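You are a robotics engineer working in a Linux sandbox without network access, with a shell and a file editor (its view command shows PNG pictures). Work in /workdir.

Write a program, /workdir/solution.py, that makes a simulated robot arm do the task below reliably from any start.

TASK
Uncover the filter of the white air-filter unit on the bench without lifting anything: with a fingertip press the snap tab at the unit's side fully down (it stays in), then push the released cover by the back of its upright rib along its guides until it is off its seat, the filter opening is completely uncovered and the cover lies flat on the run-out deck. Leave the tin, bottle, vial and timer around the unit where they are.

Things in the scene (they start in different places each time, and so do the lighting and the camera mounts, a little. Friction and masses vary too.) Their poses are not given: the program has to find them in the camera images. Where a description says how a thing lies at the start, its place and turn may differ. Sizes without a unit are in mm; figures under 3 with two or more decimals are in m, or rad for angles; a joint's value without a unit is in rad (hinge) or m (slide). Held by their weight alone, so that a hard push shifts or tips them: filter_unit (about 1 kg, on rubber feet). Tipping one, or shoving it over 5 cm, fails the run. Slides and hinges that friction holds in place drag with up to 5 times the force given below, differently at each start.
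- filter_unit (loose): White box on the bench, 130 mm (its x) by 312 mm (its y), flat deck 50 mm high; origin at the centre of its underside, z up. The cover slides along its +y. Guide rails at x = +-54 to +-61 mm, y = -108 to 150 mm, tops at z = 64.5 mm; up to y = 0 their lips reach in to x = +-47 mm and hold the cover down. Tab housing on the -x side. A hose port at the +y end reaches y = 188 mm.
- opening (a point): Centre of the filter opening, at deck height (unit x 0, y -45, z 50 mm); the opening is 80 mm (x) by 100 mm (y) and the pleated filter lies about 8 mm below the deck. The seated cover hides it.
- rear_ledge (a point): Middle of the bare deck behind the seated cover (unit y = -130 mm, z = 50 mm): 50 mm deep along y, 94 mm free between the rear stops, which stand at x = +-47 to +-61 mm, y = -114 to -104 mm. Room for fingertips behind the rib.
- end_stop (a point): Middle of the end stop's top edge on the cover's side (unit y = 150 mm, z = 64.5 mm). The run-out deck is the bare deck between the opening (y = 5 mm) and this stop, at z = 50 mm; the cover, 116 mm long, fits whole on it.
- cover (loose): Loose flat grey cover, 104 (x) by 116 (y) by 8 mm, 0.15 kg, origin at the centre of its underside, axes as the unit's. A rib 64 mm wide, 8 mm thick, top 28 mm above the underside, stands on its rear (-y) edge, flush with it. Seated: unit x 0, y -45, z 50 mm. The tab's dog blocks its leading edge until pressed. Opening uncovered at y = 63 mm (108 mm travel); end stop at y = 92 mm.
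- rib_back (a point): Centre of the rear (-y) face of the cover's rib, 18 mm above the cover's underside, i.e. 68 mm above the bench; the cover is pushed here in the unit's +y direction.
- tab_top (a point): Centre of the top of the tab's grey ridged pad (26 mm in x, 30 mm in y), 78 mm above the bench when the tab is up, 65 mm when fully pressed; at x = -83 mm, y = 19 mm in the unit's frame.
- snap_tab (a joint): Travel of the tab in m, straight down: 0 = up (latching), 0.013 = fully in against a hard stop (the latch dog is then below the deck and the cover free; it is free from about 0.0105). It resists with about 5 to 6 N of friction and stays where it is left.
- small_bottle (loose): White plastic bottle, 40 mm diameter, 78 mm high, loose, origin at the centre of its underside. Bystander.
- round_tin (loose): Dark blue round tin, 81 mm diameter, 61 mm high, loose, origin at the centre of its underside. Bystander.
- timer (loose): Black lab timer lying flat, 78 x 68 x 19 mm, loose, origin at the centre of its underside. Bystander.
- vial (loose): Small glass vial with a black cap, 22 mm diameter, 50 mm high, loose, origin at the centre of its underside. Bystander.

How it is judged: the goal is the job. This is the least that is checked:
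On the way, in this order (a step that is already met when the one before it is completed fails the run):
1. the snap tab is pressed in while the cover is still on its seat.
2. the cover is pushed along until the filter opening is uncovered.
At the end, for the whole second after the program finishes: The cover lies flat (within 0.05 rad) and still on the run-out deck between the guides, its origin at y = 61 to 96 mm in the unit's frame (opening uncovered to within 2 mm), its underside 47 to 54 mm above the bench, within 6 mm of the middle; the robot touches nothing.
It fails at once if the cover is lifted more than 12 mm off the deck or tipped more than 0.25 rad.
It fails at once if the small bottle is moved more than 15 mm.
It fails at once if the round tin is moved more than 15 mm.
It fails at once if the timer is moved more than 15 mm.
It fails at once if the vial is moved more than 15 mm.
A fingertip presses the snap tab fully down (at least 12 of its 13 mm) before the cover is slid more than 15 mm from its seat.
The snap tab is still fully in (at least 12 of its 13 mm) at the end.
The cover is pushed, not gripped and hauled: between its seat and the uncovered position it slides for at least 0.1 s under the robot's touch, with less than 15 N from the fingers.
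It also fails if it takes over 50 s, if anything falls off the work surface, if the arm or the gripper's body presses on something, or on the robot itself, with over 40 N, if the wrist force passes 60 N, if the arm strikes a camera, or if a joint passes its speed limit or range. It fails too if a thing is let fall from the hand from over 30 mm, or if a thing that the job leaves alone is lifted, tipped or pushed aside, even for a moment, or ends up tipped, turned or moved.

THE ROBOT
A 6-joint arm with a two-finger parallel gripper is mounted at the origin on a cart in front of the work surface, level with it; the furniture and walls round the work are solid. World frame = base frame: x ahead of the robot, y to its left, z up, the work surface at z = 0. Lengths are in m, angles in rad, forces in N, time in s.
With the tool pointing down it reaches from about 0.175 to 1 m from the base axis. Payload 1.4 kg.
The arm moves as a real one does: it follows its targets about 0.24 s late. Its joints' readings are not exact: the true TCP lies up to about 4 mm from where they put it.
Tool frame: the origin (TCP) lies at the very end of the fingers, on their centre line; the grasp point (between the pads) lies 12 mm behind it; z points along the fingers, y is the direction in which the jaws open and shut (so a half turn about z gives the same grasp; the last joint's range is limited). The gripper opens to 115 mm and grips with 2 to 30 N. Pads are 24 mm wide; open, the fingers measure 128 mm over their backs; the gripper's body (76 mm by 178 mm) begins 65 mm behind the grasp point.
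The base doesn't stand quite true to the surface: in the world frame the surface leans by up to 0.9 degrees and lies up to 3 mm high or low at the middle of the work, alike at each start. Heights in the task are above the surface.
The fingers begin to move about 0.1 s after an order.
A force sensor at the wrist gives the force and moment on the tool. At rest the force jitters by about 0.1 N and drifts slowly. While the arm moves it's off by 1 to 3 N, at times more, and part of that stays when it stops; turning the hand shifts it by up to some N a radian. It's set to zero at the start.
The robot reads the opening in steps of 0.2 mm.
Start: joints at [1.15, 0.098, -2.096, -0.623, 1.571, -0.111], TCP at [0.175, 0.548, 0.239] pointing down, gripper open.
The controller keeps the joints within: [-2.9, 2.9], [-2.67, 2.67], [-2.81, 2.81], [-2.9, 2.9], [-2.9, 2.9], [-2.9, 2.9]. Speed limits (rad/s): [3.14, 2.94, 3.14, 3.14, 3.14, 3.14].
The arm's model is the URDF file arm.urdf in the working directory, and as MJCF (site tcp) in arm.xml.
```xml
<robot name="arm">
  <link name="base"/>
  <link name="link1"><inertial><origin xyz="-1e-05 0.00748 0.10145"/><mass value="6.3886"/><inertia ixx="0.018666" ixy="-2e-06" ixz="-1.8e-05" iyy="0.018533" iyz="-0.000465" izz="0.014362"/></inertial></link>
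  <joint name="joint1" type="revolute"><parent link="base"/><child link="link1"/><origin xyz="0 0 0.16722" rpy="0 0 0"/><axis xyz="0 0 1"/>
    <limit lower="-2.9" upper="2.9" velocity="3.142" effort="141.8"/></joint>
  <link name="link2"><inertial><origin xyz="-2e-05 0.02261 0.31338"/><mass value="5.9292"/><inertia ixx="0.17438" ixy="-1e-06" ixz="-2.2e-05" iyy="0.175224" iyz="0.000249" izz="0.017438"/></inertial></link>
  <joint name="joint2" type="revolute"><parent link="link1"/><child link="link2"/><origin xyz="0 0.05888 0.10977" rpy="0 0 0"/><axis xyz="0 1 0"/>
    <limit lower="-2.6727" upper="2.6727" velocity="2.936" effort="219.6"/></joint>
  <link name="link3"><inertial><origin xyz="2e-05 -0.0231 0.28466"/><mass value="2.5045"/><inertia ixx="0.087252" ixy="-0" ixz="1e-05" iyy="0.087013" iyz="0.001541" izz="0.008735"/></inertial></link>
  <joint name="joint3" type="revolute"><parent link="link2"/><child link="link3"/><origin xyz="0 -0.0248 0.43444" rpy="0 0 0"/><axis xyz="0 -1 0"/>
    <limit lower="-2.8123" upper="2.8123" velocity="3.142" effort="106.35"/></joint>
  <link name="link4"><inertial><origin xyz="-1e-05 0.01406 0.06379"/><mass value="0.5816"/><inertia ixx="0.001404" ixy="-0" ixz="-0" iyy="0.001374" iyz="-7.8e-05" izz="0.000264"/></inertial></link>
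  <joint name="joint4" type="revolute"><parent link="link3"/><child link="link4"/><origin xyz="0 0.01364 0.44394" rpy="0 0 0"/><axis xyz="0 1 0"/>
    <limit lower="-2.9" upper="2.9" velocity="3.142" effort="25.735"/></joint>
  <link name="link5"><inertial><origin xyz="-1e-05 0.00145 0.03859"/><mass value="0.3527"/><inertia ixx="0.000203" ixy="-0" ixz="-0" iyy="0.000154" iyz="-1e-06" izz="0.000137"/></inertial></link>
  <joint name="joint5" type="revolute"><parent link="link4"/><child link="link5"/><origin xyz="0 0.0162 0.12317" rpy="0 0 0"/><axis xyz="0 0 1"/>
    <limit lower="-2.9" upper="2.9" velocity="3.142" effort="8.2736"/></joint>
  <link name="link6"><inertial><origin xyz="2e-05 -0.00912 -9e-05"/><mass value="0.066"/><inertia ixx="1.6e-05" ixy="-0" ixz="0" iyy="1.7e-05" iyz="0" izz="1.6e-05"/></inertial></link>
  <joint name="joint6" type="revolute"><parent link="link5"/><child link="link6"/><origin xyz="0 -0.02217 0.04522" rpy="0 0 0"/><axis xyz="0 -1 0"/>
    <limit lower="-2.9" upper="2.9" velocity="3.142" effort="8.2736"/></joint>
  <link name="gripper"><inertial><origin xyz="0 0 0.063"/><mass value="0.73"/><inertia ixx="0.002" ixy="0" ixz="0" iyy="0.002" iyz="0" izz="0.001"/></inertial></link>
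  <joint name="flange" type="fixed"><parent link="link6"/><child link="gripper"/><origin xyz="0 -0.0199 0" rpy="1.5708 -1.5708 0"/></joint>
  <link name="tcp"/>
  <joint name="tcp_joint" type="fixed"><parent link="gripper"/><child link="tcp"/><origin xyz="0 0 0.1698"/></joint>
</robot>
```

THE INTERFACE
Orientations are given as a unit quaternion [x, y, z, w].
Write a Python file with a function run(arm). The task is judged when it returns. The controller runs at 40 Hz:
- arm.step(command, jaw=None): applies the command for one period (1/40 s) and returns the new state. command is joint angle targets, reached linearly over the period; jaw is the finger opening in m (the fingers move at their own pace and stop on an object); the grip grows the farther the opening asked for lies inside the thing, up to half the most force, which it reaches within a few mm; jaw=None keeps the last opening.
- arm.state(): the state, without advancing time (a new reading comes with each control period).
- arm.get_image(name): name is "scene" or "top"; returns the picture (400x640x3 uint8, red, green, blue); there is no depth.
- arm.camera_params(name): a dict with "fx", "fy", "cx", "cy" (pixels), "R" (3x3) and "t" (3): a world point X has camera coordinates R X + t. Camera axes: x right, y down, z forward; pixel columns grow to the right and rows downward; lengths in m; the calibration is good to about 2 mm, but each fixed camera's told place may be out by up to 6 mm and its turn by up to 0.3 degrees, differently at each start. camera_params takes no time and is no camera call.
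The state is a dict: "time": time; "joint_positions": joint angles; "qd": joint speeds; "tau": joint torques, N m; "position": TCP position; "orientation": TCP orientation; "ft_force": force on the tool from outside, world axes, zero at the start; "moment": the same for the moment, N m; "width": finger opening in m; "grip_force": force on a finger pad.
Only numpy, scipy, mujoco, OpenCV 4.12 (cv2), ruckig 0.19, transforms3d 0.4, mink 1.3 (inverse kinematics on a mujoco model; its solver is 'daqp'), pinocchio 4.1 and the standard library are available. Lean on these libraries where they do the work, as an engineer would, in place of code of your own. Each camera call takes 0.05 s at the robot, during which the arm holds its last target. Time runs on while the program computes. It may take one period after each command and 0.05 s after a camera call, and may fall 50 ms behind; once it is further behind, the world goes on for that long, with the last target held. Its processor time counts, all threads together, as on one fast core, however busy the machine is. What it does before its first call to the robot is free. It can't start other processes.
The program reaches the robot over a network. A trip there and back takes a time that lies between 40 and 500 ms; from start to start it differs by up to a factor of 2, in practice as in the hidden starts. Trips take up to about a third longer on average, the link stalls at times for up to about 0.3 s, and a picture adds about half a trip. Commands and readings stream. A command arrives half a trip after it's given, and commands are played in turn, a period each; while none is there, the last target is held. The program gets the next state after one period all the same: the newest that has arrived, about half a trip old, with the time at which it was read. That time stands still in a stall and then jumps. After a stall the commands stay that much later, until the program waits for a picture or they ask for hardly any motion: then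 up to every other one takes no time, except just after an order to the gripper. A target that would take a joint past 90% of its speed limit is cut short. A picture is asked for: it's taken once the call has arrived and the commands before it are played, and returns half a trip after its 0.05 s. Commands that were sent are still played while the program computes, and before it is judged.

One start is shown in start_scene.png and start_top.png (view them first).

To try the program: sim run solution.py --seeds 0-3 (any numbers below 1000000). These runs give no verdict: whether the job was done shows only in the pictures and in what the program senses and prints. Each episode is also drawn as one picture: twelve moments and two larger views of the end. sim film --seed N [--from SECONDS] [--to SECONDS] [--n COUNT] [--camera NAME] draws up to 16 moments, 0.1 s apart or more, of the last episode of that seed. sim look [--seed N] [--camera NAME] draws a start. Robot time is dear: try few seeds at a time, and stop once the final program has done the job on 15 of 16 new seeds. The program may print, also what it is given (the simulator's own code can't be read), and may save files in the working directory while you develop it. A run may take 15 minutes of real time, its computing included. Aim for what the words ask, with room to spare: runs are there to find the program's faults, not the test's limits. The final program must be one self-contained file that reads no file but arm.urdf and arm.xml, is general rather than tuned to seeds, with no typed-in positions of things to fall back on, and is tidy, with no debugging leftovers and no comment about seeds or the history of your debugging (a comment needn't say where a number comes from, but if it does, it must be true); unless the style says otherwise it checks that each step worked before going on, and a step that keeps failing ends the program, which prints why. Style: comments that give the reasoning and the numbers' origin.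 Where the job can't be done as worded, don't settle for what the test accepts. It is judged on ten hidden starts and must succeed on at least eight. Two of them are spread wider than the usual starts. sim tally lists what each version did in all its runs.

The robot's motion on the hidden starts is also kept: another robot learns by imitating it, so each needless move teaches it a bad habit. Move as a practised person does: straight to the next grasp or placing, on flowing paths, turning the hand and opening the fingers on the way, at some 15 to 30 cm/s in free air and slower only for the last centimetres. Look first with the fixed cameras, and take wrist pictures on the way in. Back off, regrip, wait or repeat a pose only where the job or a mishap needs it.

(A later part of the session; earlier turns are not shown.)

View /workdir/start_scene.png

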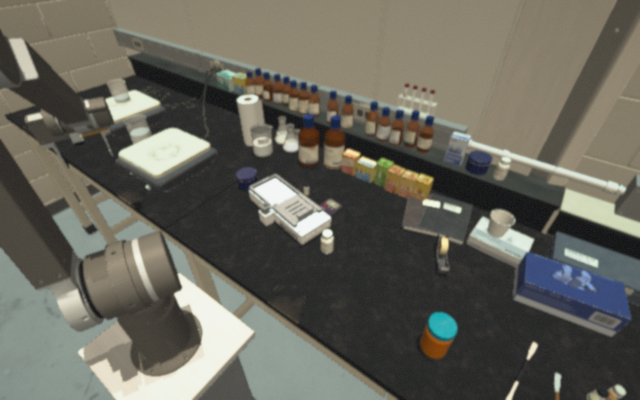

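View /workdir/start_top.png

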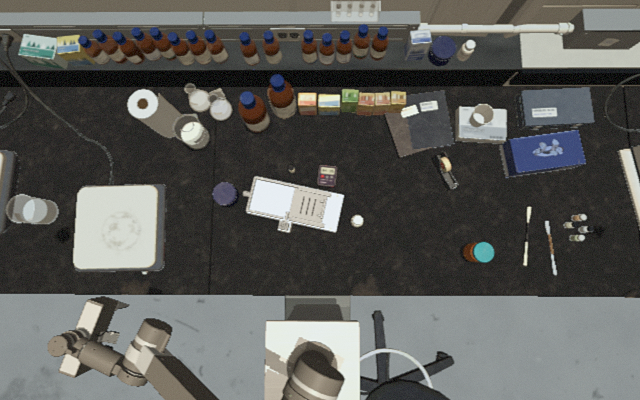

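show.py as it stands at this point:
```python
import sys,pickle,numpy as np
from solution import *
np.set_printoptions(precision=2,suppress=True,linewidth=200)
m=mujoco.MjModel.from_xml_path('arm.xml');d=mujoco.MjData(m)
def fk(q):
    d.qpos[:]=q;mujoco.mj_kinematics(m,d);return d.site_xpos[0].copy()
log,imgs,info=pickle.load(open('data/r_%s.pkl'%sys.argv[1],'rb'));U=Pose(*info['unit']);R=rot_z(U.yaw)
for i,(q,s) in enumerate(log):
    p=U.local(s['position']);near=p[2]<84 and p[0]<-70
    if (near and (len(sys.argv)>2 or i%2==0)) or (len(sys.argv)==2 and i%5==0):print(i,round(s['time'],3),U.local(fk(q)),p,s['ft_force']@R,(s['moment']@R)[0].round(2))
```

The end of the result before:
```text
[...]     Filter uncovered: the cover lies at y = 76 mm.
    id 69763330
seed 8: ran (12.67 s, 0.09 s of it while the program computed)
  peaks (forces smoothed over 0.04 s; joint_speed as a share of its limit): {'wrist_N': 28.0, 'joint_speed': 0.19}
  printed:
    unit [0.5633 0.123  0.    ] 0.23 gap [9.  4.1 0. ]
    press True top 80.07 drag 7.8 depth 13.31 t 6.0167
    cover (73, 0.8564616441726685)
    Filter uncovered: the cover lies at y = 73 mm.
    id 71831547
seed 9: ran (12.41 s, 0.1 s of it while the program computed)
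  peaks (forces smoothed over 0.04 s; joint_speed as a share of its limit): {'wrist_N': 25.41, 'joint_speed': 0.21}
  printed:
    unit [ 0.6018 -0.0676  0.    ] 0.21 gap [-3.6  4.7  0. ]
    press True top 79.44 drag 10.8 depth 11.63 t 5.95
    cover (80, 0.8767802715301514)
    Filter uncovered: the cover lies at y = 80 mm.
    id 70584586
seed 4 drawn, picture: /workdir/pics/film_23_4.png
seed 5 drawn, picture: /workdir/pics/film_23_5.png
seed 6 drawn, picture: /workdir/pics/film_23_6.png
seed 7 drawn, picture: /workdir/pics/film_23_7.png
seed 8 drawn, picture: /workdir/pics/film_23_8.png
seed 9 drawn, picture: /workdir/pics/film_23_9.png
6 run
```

```bash
cd /workdir; cat solution.py > fault.py; cat >> fault.py <<'E'
_ph,_pc=Tab.press_home,push_cover;N=[0,0]
def ph(s):
    N[0]+=1
    if N[0]==1:
        s.approach();s.hand.catch_up(.003)
    else:_ph(s)
Tab.press_home=ph
def push_cover(h,u,y):
    global COVER_GOAL_Y
    N[1]+=1;COVER_GOAL_Y=30 if N[1]==2 else 78
    return _pc(h,u,y)
E
cat wrap_tail.py >> fault.py; sim run fault.py --seeds 10; python show.py 76068673 | sed -n 22,110p
```

```bash
cd /workdir; python -c "
import pickle,cv2,numpy as np
T=[]
for k in (71878592,71299721,76068673,69763330,71831547,70584586):
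  log,im,info=pickle.load(open('data/r_%d.pkl'%k,'rb'))
  f=lambda a,sl:cv2.resize(a[sl][...,::-1],None,fx=2,fy=2,interpolation=cv2.INTER_CUBIC)
  t=np.s_[120:260,180:410];s=np.s_[135:275,180:410]
  T.append(np.hstack([f(im[0][1],t),f(im[2][1],t),f(im[1][1],s),f(im[3][1],s)]))
cv2.imwrite('z.png',np.vstack(T))"
```

View /workdir/z.png

```text
seed 10: ran (17.64 s, 0.09 s of it while the program computed)
  peaks (forces smoothed over 0.04 s; joint_speed as a share of its limit): {'wrist_N': 9.03, 'joint_speed': 0.21}
  printed:
    unit [ 0.5391 -0.0433  0.    ] -0.27 gap [8.1 5.3 0. ]
    cover (-8, 0.6740303039550781)
    The cover was blocked at y = -8 mm.
    cover (16, 0.5415432453155518)
    The cover fell short at y = 16 mm.
    cover (62, 0.7131545543670654)
    The cover was blocked at y = 62 mm.
    Stopped: the cover could not be pushed clear of the opening.
    id 74834469
seed 10 drawn, picture: /workdir/pics/film_24_10.png
1 run
105 3.008 [-84.38  21.59 124.75] [-130.57  111.42  167.16] [-0.6  -0.24 -0.43] -0.01
110 3.133 [-83.02  19.04 106.07] [-114.6    81.7   162.62] [-0.53  1.05  1.1 ] -0.03
115 3.25 [-83.    19.    97.59] [-101.69   57.79  156.44] [-0.29 -0.5   0.9 ] -0.06
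120 3.375 [-83.    19.    91.97] [-91.65  38.79 144.76] [-0.02 -0.44  0.76] -0.05
125 3.508 [-83.   19.   87.9] [-86.01  26.81 126.16] [ 0.94 -0.63 -0.9 ] -0.04
130 3.625 [-83.    19.    85.15] [-84.16  22.04 111.25] [-0.21 -0.73  0.38] -0.05
135 3.733 [-83.   19.   82.4] [-83.63  20.21 101.99] [ 0.16 -0.55 -0.13] -0.04
140 3.875 [-83.    19.    79.65] [-82.96  19.39  94.56] [-0.08 -0.35 -0.03] -0.03
145 4.0 [-83.    19.    77.23] [-82.73  19.21  90.15] [-0.07 -0.23  0.12] -0.03
150 4.125 [-83.    19.    76.61] [-82.63  19.11  86.71] [-0.03 -0.51 -0.16] -0.03
155 4.242 [-83.    19.    74.89] [-82.68  19.06  83.72] [ 0.4  -0.24  0.12] -0.03
156 4.283 [-83.    19.    74.39] [-82.72  19.05  82.68] [0.13 0.05 0.11] -0.03
158 4.333 [-83.    19.    73.29] [-82.77  19.03  81.44] [ 0.1  -0.22  0.46] -0.03
160 4.383 [-83.    19.    72.19] [-82.85  19.03  80.26] [ 0.11 -0.13  0.14] -0.02
162 4.433 [-83.    19.    71.09] [-82.96  19.03  79.19] [ 0.07 -0.2   0.21] -0.03
164 4.483 [-83.    19.    69.99] [-82.7   18.98  78.68] [-6.84  0.45 11.88] 0.17
165 4.5 [-83.   19.   69.6] [-82.68  18.98  78.52] [-7.51  0.48 11.69] 0.2
166 4.525 [-83.    19.    69.33] [-82.69  18.98  78.3 ] [-7.25  0.34 12.08] 0.18
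168 4.575 [-83.    19.    69.01] [-82.69  18.98  77.9 ] [-7.04  0.4  12.11] 0.16
170 4.633 [-83.    19.    68.57] [-82.67  18.98  77.36] [-7.69  0.59 12.17] 0.18
172 4.667 [-83.    19.    68.16] [-82.66  18.98  76.96] [-7.69  0.4  12.44] 0.17
174 4.725 [-83.    19.    67.96] [-82.65  18.97  76.11] [-7.73  0.75 12.19] 0.18
175 4.75 [-83.    19.    67.89] [-82.65  18.97  75.69] [-7.71  0.52 12.37] 0.17
176 4.783 [-83.    19.    67.83] [-82.65  18.97  75.08] [-7.64  0.51 12.49] 0.18
178 4.833 [-83.    19.    67.71] [-82.64  18.97  74.11] [-7.31  0.79 12.12] 0.18
180 4.875 [-83.    19.    67.58] [-82.63  18.97  73.28] [-7.18  0.83 12.1 ] 0.17
182 4.933 [-83.    19.    67.46] [-82.63  18.97  72.19] [-6.87  0.66 12.33] 0.15
184 4.983 [-83.    19.    67.33] [-82.63  18.97  71.39] [-6.91  0.34 11.89] 0.13
185 5.0 [-83.    19.    67.27] [-82.63  18.97  71.15] [-6.84  0.52 12.11] 0.13
186 5.025 [-83.    19.    67.21] [-82.62  18.96  70.82] [-7.05  0.7  12.3 ] 0.14
188 5.083 [-83.    19.    67.08] [-82.61  18.96  70.16] [-6.76  0.38 11.93] 0.12
190 5.133 [-83.    19.    66.96] [-82.61  18.96  69.7 ] [-6.67  0.41 11.74] 0.14
192 5.183 [-83.    19.    66.83] [-82.6   18.96  69.34] [-6.99  0.3  11.71] 0.13
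194 5.233 [-83.    19.    66.71] [-82.6   18.96  69.05] [-7.06  0.45 11.68] 0.13
195 5.258 [-83.    19.    66.64] [-82.6   18.96  68.93] [-6.93  0.46 11.73] 0.15
196 5.275 [-83.    19.    66.58] [-82.6   18.96  68.86] [-6.78  0.4  11.75] 0.13
198 5.333 [-83.    19.    66.46] [-82.59  18.96  68.64] [-7.11  0.52 11.8 ] 0.11
200 5.375 [-83.    19.    66.33] [-82.59  18.96  68.51] [-6.92  0.5  11.91] 0.14
202 5.417 [-83.    19.    66.21] [-82.59  18.96  68.38] [-7.04  0.45 11.92] 0.12
204 5.483 [-83.    19.    66.08] [-82.59  18.96  68.19] [-6.88  0.41 12.09] 0.13
205 5.5 [-83.    19.    66.02] [-82.59  18.96  68.14] [-6.89  0.52 12.15] 0.12
206 5.533 [-83.    19.    65.96] [-82.59  18.96  68.05] [-7.07  0.57 12.16] 0.12
208 5.583 [-83.    19.    65.83] [-82.58  18.96  67.92] [-6.82  0.33 12.09] 0.12
210 5.625 [-83.    19.    65.71] [-82.59  18.96  67.81] [-6.9   0.35 12.09] 0.12
212 5.675 [-83.    19.    65.58] [-82.58  18.96  67.68] [-6.71  0.56 12.13] 0.13
214 5.725 [-83.    19.    65.46] [-82.58  18.96  67.55] [-6.85  0.58 12.11] 0.12
215 5.75 [-83.    19.    65.39] [-82.58  18.96  67.49] [-7.    0.52 12.07] 0.12
216 5.775 [-83.    19.    65.33] [-82.58  18.96  67.43] [-6.95  0.37 12.15] 0.12
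218 5.833 [-83.    19.    65.21] [-82.58  18.96  67.28] [-6.99  0.4  12.  ] 0.13
220 5.867 [-83.    19.    65.08] [-82.58  18.96  67.2 ] [-6.79  0.47 11.9 ] 0.13
222 5.933 [-83.    19.    64.96] [-82.58  18.95  67.04] [-6.78  0.48 12.05] 0.13
224 5.975 [-83.    19.    64.83] [-82.58  18.95  66.93] [-6.82  0.62 11.91] 0.12
225 6.0 [-83.    19.    64.77] [-82.58  18.95  66.87] [-6.8   0.55 11.83] 0.12
226 6.033 [-83.    19.    64.71] [-82.56  18.95  66.8 ] [-7.48  0.76 13.22] 0.15
228 6.083 [-83.    19.    64.58] [-82.51  18.94  66.75] [-9.48  0.87 16.4 ] 0.19
230 6.125 [-83.    19.    64.97] [-82.49  18.94  66.72] [-10.49   1.    18.07] 0.21
232 6.175 [-83.    19.    66.49] [-82.47  18.93  66.7 ] [-11.29   1.27  19.85] 0.25
234 6.225 [-83.    19.    69.97] [-82.44  18.93  66.67] [-12.37   1.33  21.67] 0.28
235 6.258 [-83.    19.    72.37] [-82.42  18.92  66.65] [-13.19   1.66  23.08] 0.3
236 6.283 [-83.   19.   75.2] [-82.41  18.92  66.64] [-13.76   1.65  24.22] 0.31
238 6.333 [-83.    19.    82.17] [-82.38  18.91  66.61] [-15.     1.9   26.05] 0.36
240 6.375 [-82.98  18.96  90.71] [-82.35  18.91  66.58] [-15.91   2.09  27.71] 0.39
242 6.433 [-82.45  18.    98.28] [-82.32  18.9   66.55] [-17.43   2.21  30.15] 0.43
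244 6.483 [-81.29  15.89 104.02] [-82.31  18.9   66.53] [-17.9    2.25  31.18] 0.44
245 6.508 [-80.5   14.45 106.32] [-82.32  18.9   66.53] [-17.68   2.24  31.08] 0.43
246 6.533 [-79.56  12.75 108.31] [-82.32  18.9   66.54] [-17.51   2.14  30.32] 0.43
248 6.575 [-77.2    8.45 111.39] [-82.46  18.92  66.6 ] [-12.02   1.49  22.44] 0.31
250 6.633 [-74.03   2.68 113.27] [-83.13  19.02  67.04] [ 0.75 -0.91  0.02] -0.03
252 6.683 [-69.93  -4.77 113.74] [-84.4   19.2   68.08] [ 0.54 -0.27 -0.61] -0.03
254 6.733 [-65.18 -13.43 113.74] [-85.14  19.29  71.03] [ 0.42  0.32 -0.42] -0.01
255 6.75 [-62.77 -17.8  113.74] [-85.23  19.29  72.46] [ 0.    0.27 -0.93] -0.02
256 6.767 [-60.37 -22.17 113.74] [-85.24  19.25  74.09] [ 0.4   0.09 -1.05] -0.01
258 6.833 [-55.56 -30.92 113.74] [-84.53  18.72  82.05] [ 0.5  -0.01  0.43] -0.01
260 6.867 [-50.75 -39.67 113.74] [-83.81  18.12  86.45] [ 0.34 -0.54  0.02] -0.01
265 7.0 [-38.74 -61.53 113.74] [-79.28  12.52 102.01] [-0.76 -0.22  0.67] -0.01
270 7.133 [-26.72 -83.39 113.74] [-71.77  -0.37 109.95] [-0.14  0.45  0.91] -0.01
275 7.25 [ -14.7  -105.26  113.74] [-62.26 -17.16 112.35] [-0.17 -0.14 -0.49] -0.0
280 7.383 [  -5.46 -122.06  111.07] [-50.56 -38.9  112.48] [ 0.18 -0.07  0.53] -0.02
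285 7.508 [  -0.91 -130.34  100.6 ] [-39.02 -60.1  112.63] [-0.01 -0.7  -0.37] -0.03
290 7.625 [  -0.   -132.     85.48] [-27.85 -80.25 113.  ] [ 0.66 -0.28 -0.63] -0.04
295 7.758 [  -0. -132.   73.] [ -15.57 -102.2   112.68] [ 0.91 -1.04  0.29] -0.04
300 7.883 [  -0.   -129.68   63.45] [  -7.31 -117.42  108.55] [ 0.16 -0.77  1.34] -0.05
305 8.008 [  -0.   -121.86   61.74] [  -2.94 -125.99   98.34] [ 0.34 -0.89 -0.24] -0.06
310 8.117 [  -0.   -115.62   61.74] [  -1.72 -129.17   87.07] [-0.27 -0.66  0.29] -0.04
315 8.258 [  -0.   -109.38   61.74] [  -1.18 -130.15   73.52] [ 0.61 -0.25 -0.99] -0.04
320 8.383 [  -0.   -103.04   61.74] [  -0.41 -127.74   66.3 ] [-0.43 -0.96  0.09] -0.05
325 8.5 [ -0.   -90.48  61.74] [   0.03 -122.6    63.95] [-0.05 -0.27  0.05] -0.03
330 8.625 [ -0.   -75.51  61.74] [   0.27 -116.39   63.26] [-0.02 -0.45  0.19] -0.03
335 8.758 [ -0.   -60.54  61.74] [   0.22 -109.7    62.39] [-0.23 -2.58  1.36] -0.36
```

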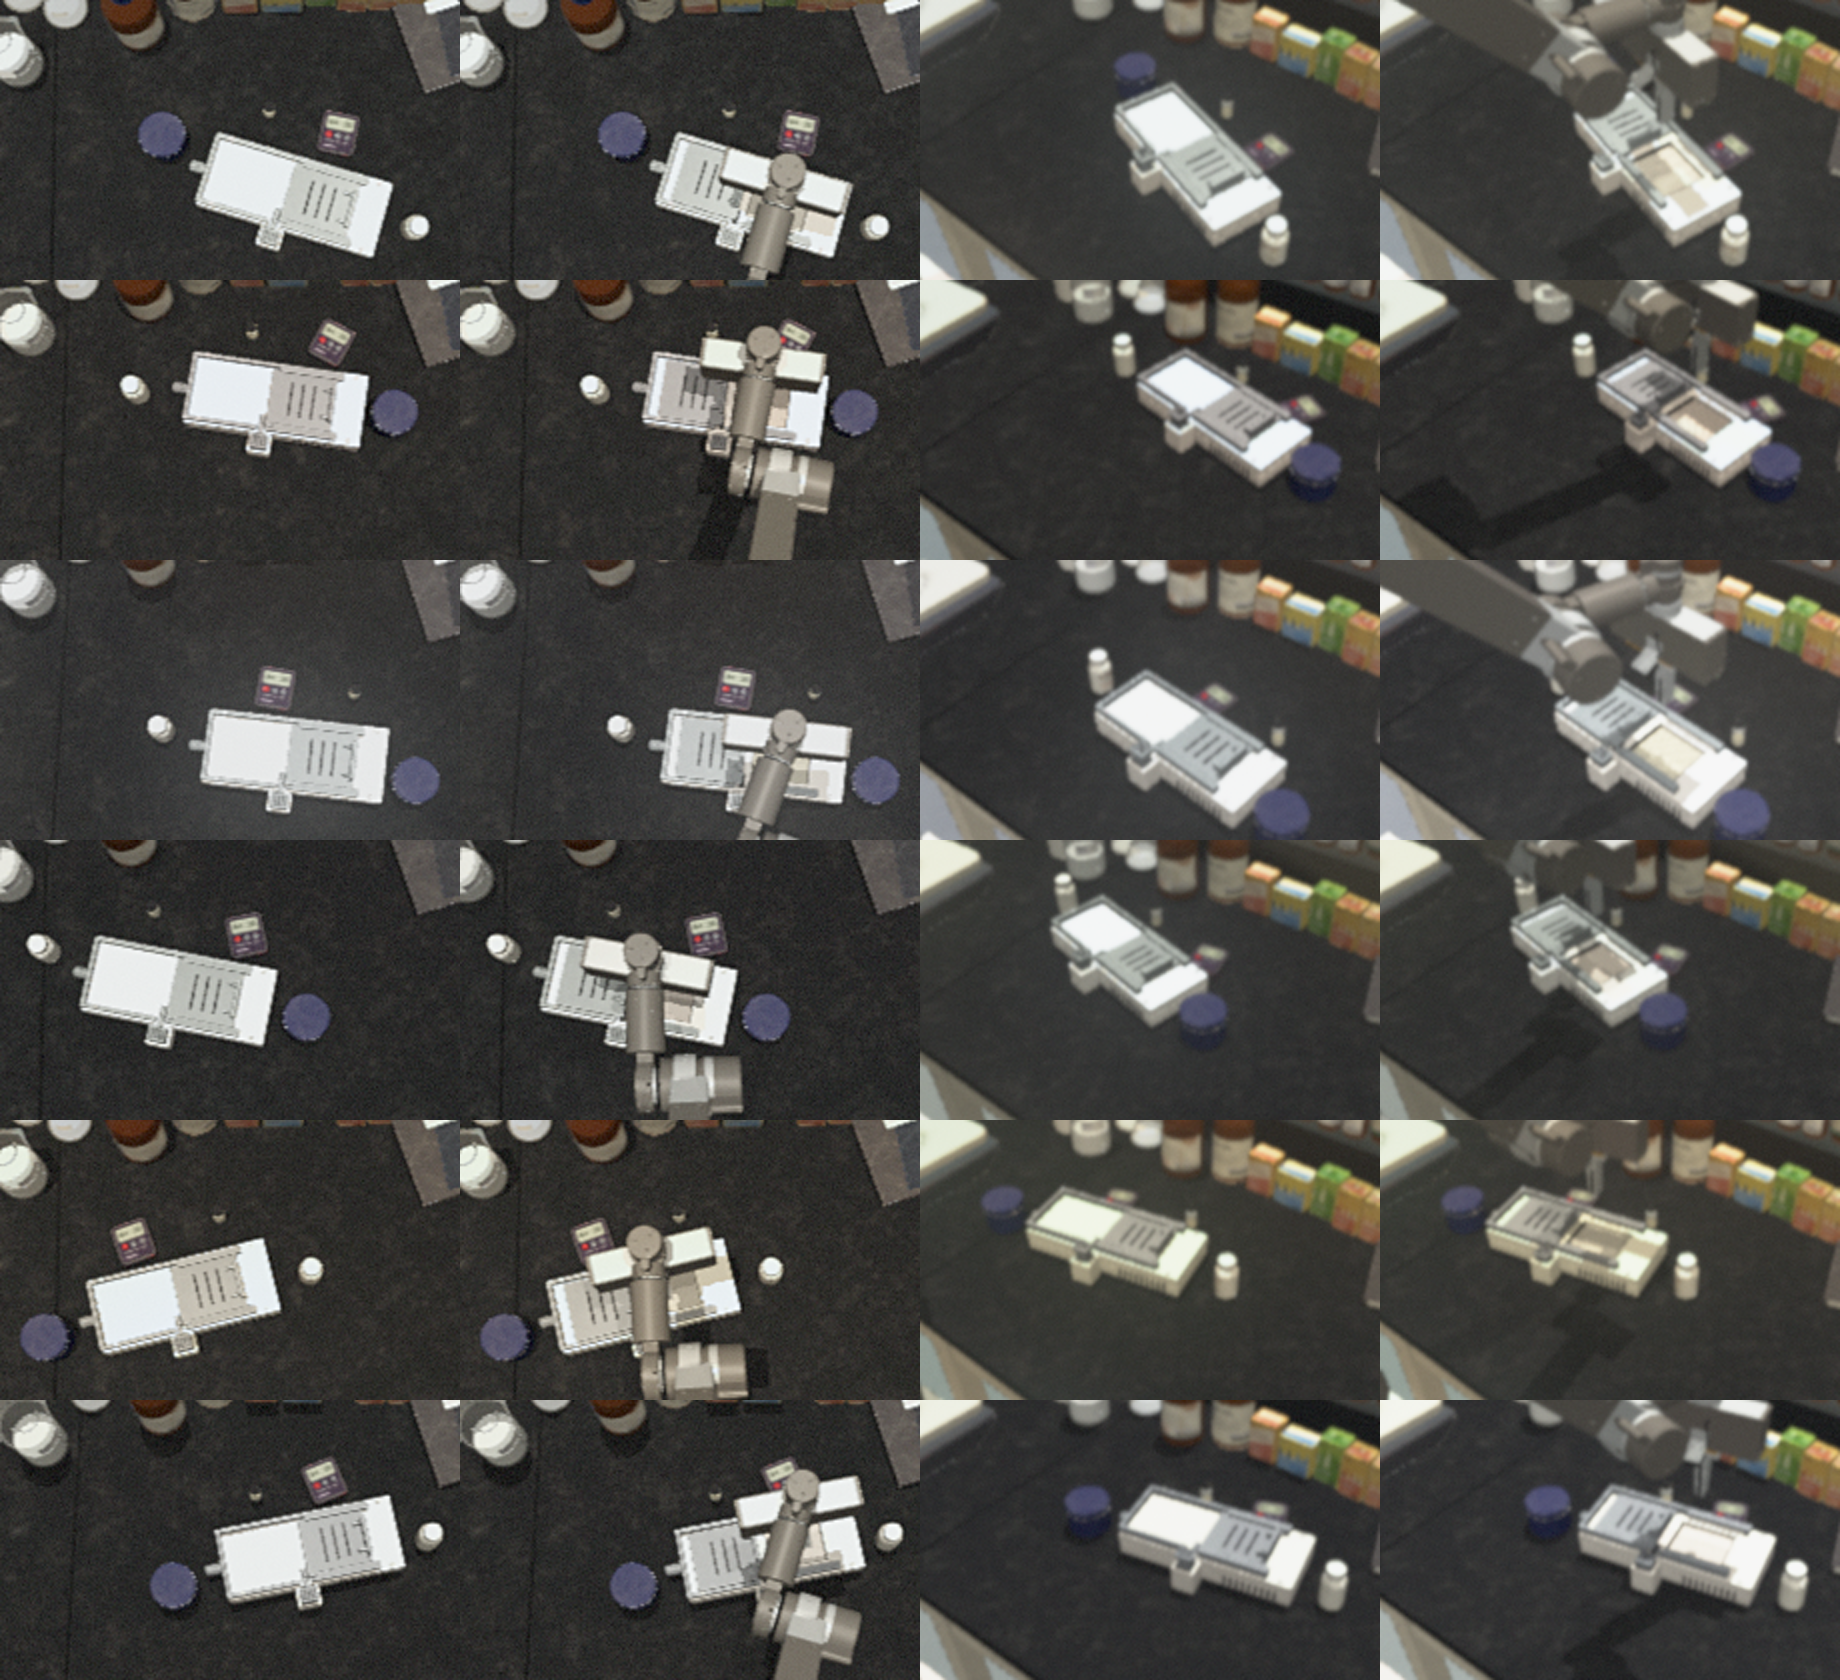

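```bash
cd /workdir; python show.py 74834469 | sed -n 28,75p; python -c "
import pickle,cv2,numpy as np
log,im,info=pickle.load(open('data/r_74834469.pkl','rb'))
f=lambda a,sl:cv2.resize(a[sl][...,::-1],None,fx=2,fy=2,interpolation=cv2.INTER_CUBIC)
cv2.imwrite('z.png',np.vstack([np.hstack([f(x[1],np.s_[125:275,180:410]) for x in im[k::2]]) for k in (0,1)]))"
```

View /workdir/z.png

```text
135 3.75 [-83.  19.  89.] [-83.1   19.26  93.8 ] [ 0.65 -0.29  0.58] -0.01
140 3.875 [-83.    19.    89.88] [-82.96  19.22  91.2 ] [-0.04 -0.02  0.22] -0.02
145 4.0 [-82.37  17.86  99.5 ] [-82.74  19.19  90.44] [ 0.3   0.32 -0.07] -0.02
150 4.133 [-78.28  10.42 109.6 ] [-83.29  18.94  90.68] [ 0.34  0.62 -0.55] -0.0
155 4.25 [-69.42  -5.7  112.  ] [-83.7   17.24  95.51] [-0.4   0.57 -0.29] -0.01
160 4.367 [-57.45 -27.48 112.  ] [-79.07  12.07 104.97] [-0.27  0.32 -0.57] 0.02
165 4.5 [-45.46 -49.3  112.  ] [-70.54  -1.25 111.02] [-0.96 -0.43 -0.1 ] 0.01
170 4.617 [-33.46 -71.12 112.  ] [-61.44 -18.13 112.24] [ 0.65 -0.31 -0.48] 0.0
175 4.75 [-21.47 -92.94 112.  ] [-49.71 -39.84 112.47] [-0.08  0.28 -0.19] -0.02
180 4.8 [ -10.   -113.81  111.8 ] [-45.09 -48.29 112.54] [ 0.12 -0.08  0.37] -0.02
185 4.8 [  -3.04 -126.47  105.8 ] [-45.09 -48.29 112.54] [ 0.12 -0.08  0.37] -0.02
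190 5.125 [  -0.12 -131.79   91.63] [-22.01 -91.05 112.18] [-0.28 -0.32 -0.5 ] -0.04
195 5.25 [  -0.   -132.     78.38] [-19.45 -97.49 111.82] [-0.52  0.61 -0.09] 0.01
200 5.375 [  -0.   -131.86   66.09] [ -11.96 -109.26  111.62] [ 0.54  0.47 -0.06] -0.03
205 5.5 [  -0.   -126.23   60.18] [  -4.77 -120.85  106.51] [0.66 0.28 0.12] -0.05
210 5.542 [  -0.   -119.22   60.  ] [  -3.3  -123.71  103.14] [ 0.17 -0.25 -0.08] -0.04
215 5.75 [  -0.   -112.99   60.  ] [  -1.6  -130.06   81.09] [ 0.04  0.09 -0.49] -0.01
220 5.875 [  -0.   -106.77   60.  ] [  -1.15 -130.33   69.94] [ 0.    0.32 -0.46] -0.04
225 6.0 [ -0.   -98.86  60.  ] [  -0.85 -126.92   63.39] [-0.37  0.3   0.02] -0.04
230 6.133 [ -0.   -84.27  60.  ] [   0.12 -120.77   61.82] [ 0.01 -0.41 -0.5 ] -0.02
235 6.25 [ -0.   -69.33  60.  ] [   0.76 -115.01   61.72] [ 0.33 -0.03 -0.23] -0.01
240 6.375 [ -0.   -54.39  60.  ] [   1.24 -109.77   61.69] [ 2.24 -8.02  0.44] -1.36
245 6.5 [ -0.   -54.79  60.1 ] [   1.4  -101.84   61.56] [-0.18 -8.24  3.35] -1.35
250 6.625 [ -0.   -68.46  60.48] [  1.33 -89.89  61.52] [ 0.22 -7.35  3.74] -1.29
255 6.75 [ -0.   -90.97  61.12] [  1.27 -76.02  61.52] [-0.44 -7.26  3.52] -1.28
260 6.875 [  -0.   -106.75   61.57] [  1.29 -63.74  61.5 ] [ 0.04 -5.89  3.79] -1.06
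265 6.942 [  -0.   -112.03   61.72] [  1.24 -61.01  61.51] [ 0.28 -5.88  3.39] -1.03
270 7.125 [  -0.   -116.94   63.6 ] [  0.47 -68.11  60.55] [ 0.45  0.66 -0.02] 0.01
275 7.25 [  -0.   -127.23   73.2 ] [  0.01 -84.68  60.28] [ 0.63 -0.82 -0.52] -0.03
280 7.367 [  -0.  -136.1   92.4] [  0.16 -98.75  61.01] [-0.17 -0.36 -0.17] -0.05
285 7.5 [  -0.   -146.29  114.68] [   0.13 -108.09   61.72] [-0.06  0.3   0.37] -0.01
290 7.625 [  -0.   -156.45  136.88] [  -0.49 -115.36   63.76] [ 0.04  0.25 -0.04] -0.01
295 7.75 [  -0.   -163.88  153.11] [  -1.39 -123.72   71.58] [ 0.61 -0.5  -0.04] -0.01
300 7.875 [  -0.   -166.84  159.59] [  -0.84 -133.01   87.9 ] [-0.13 -0.25 -0.15] -0.01
305 8.0 [   0.   -167.03  160.  ] [  -0.02 -142.91  108.48] [-0.04 -1.03 -0.39] 0.0
310 8.117 [  -0.   -167.03  160.  ] [   0.51 -151.97  128.24] [-0.55  0.93  0.2 ] -0.02
315 8.233 [  -0.   -167.03  160.  ] [   0.96 -159.36  144.92] [-0.87  0.19  0.7 ] -0.05
320 8.758 [  -0.   -164.17  158.1 ] [  -0.32 -166.63  158.71] [-0.15  0.03 -0.07] -0.02
325 8.883 [  -0.   -152.66  150.42] [  -0.16 -166.71  159.25] [-0.18 -0.06  0.04] -0.02
330 9.008 [  -0.   -133.31  137.53] [   0.79 -164.75  159.29] [-0.15 -0.09  0.56] -0.05
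335 9.125 [  -0.   -112.86  123.76] [   1.27 -156.51  154.45] [ 0.34 -0.44  0.07] -0.03
340 9.258 [ -0.   -99.12 107.04] [   0.53 -139.79  142.12] [ 0.23 -1.03  0.06] -0.02
345 9.383 [ -0.   -95.02  88.58] [   0.33 -121.72  128.55] [-0.13 -0.84  0.01] 0.0
350 9.508 [ -0.   -95.    76.05] [   0.53 -107.24  113.25] [ 0.01 -0.17  0.12] 0.02
355 9.625 [ -0.   -94.45  64.39] [ -0.01 -99.57  97.39] [-0.73  0.81  0.12] -0.01
360 9.758 [ -0.   -87.67  60.03] [ -0.43 -95.92  81.64] [ 0.14 -0.16  0.12] -0.03
365 9.875 [ -0.   -81.23  60.  ] [ -0.58 -94.02  70.52] [-0.37 -0.31  0.09] -0.02
370 10.008 [ -0.   -75.07  60.  ] [ -0.57 -89.51  63.39] [-0.72 -0.02 -0.56] -0.02
```

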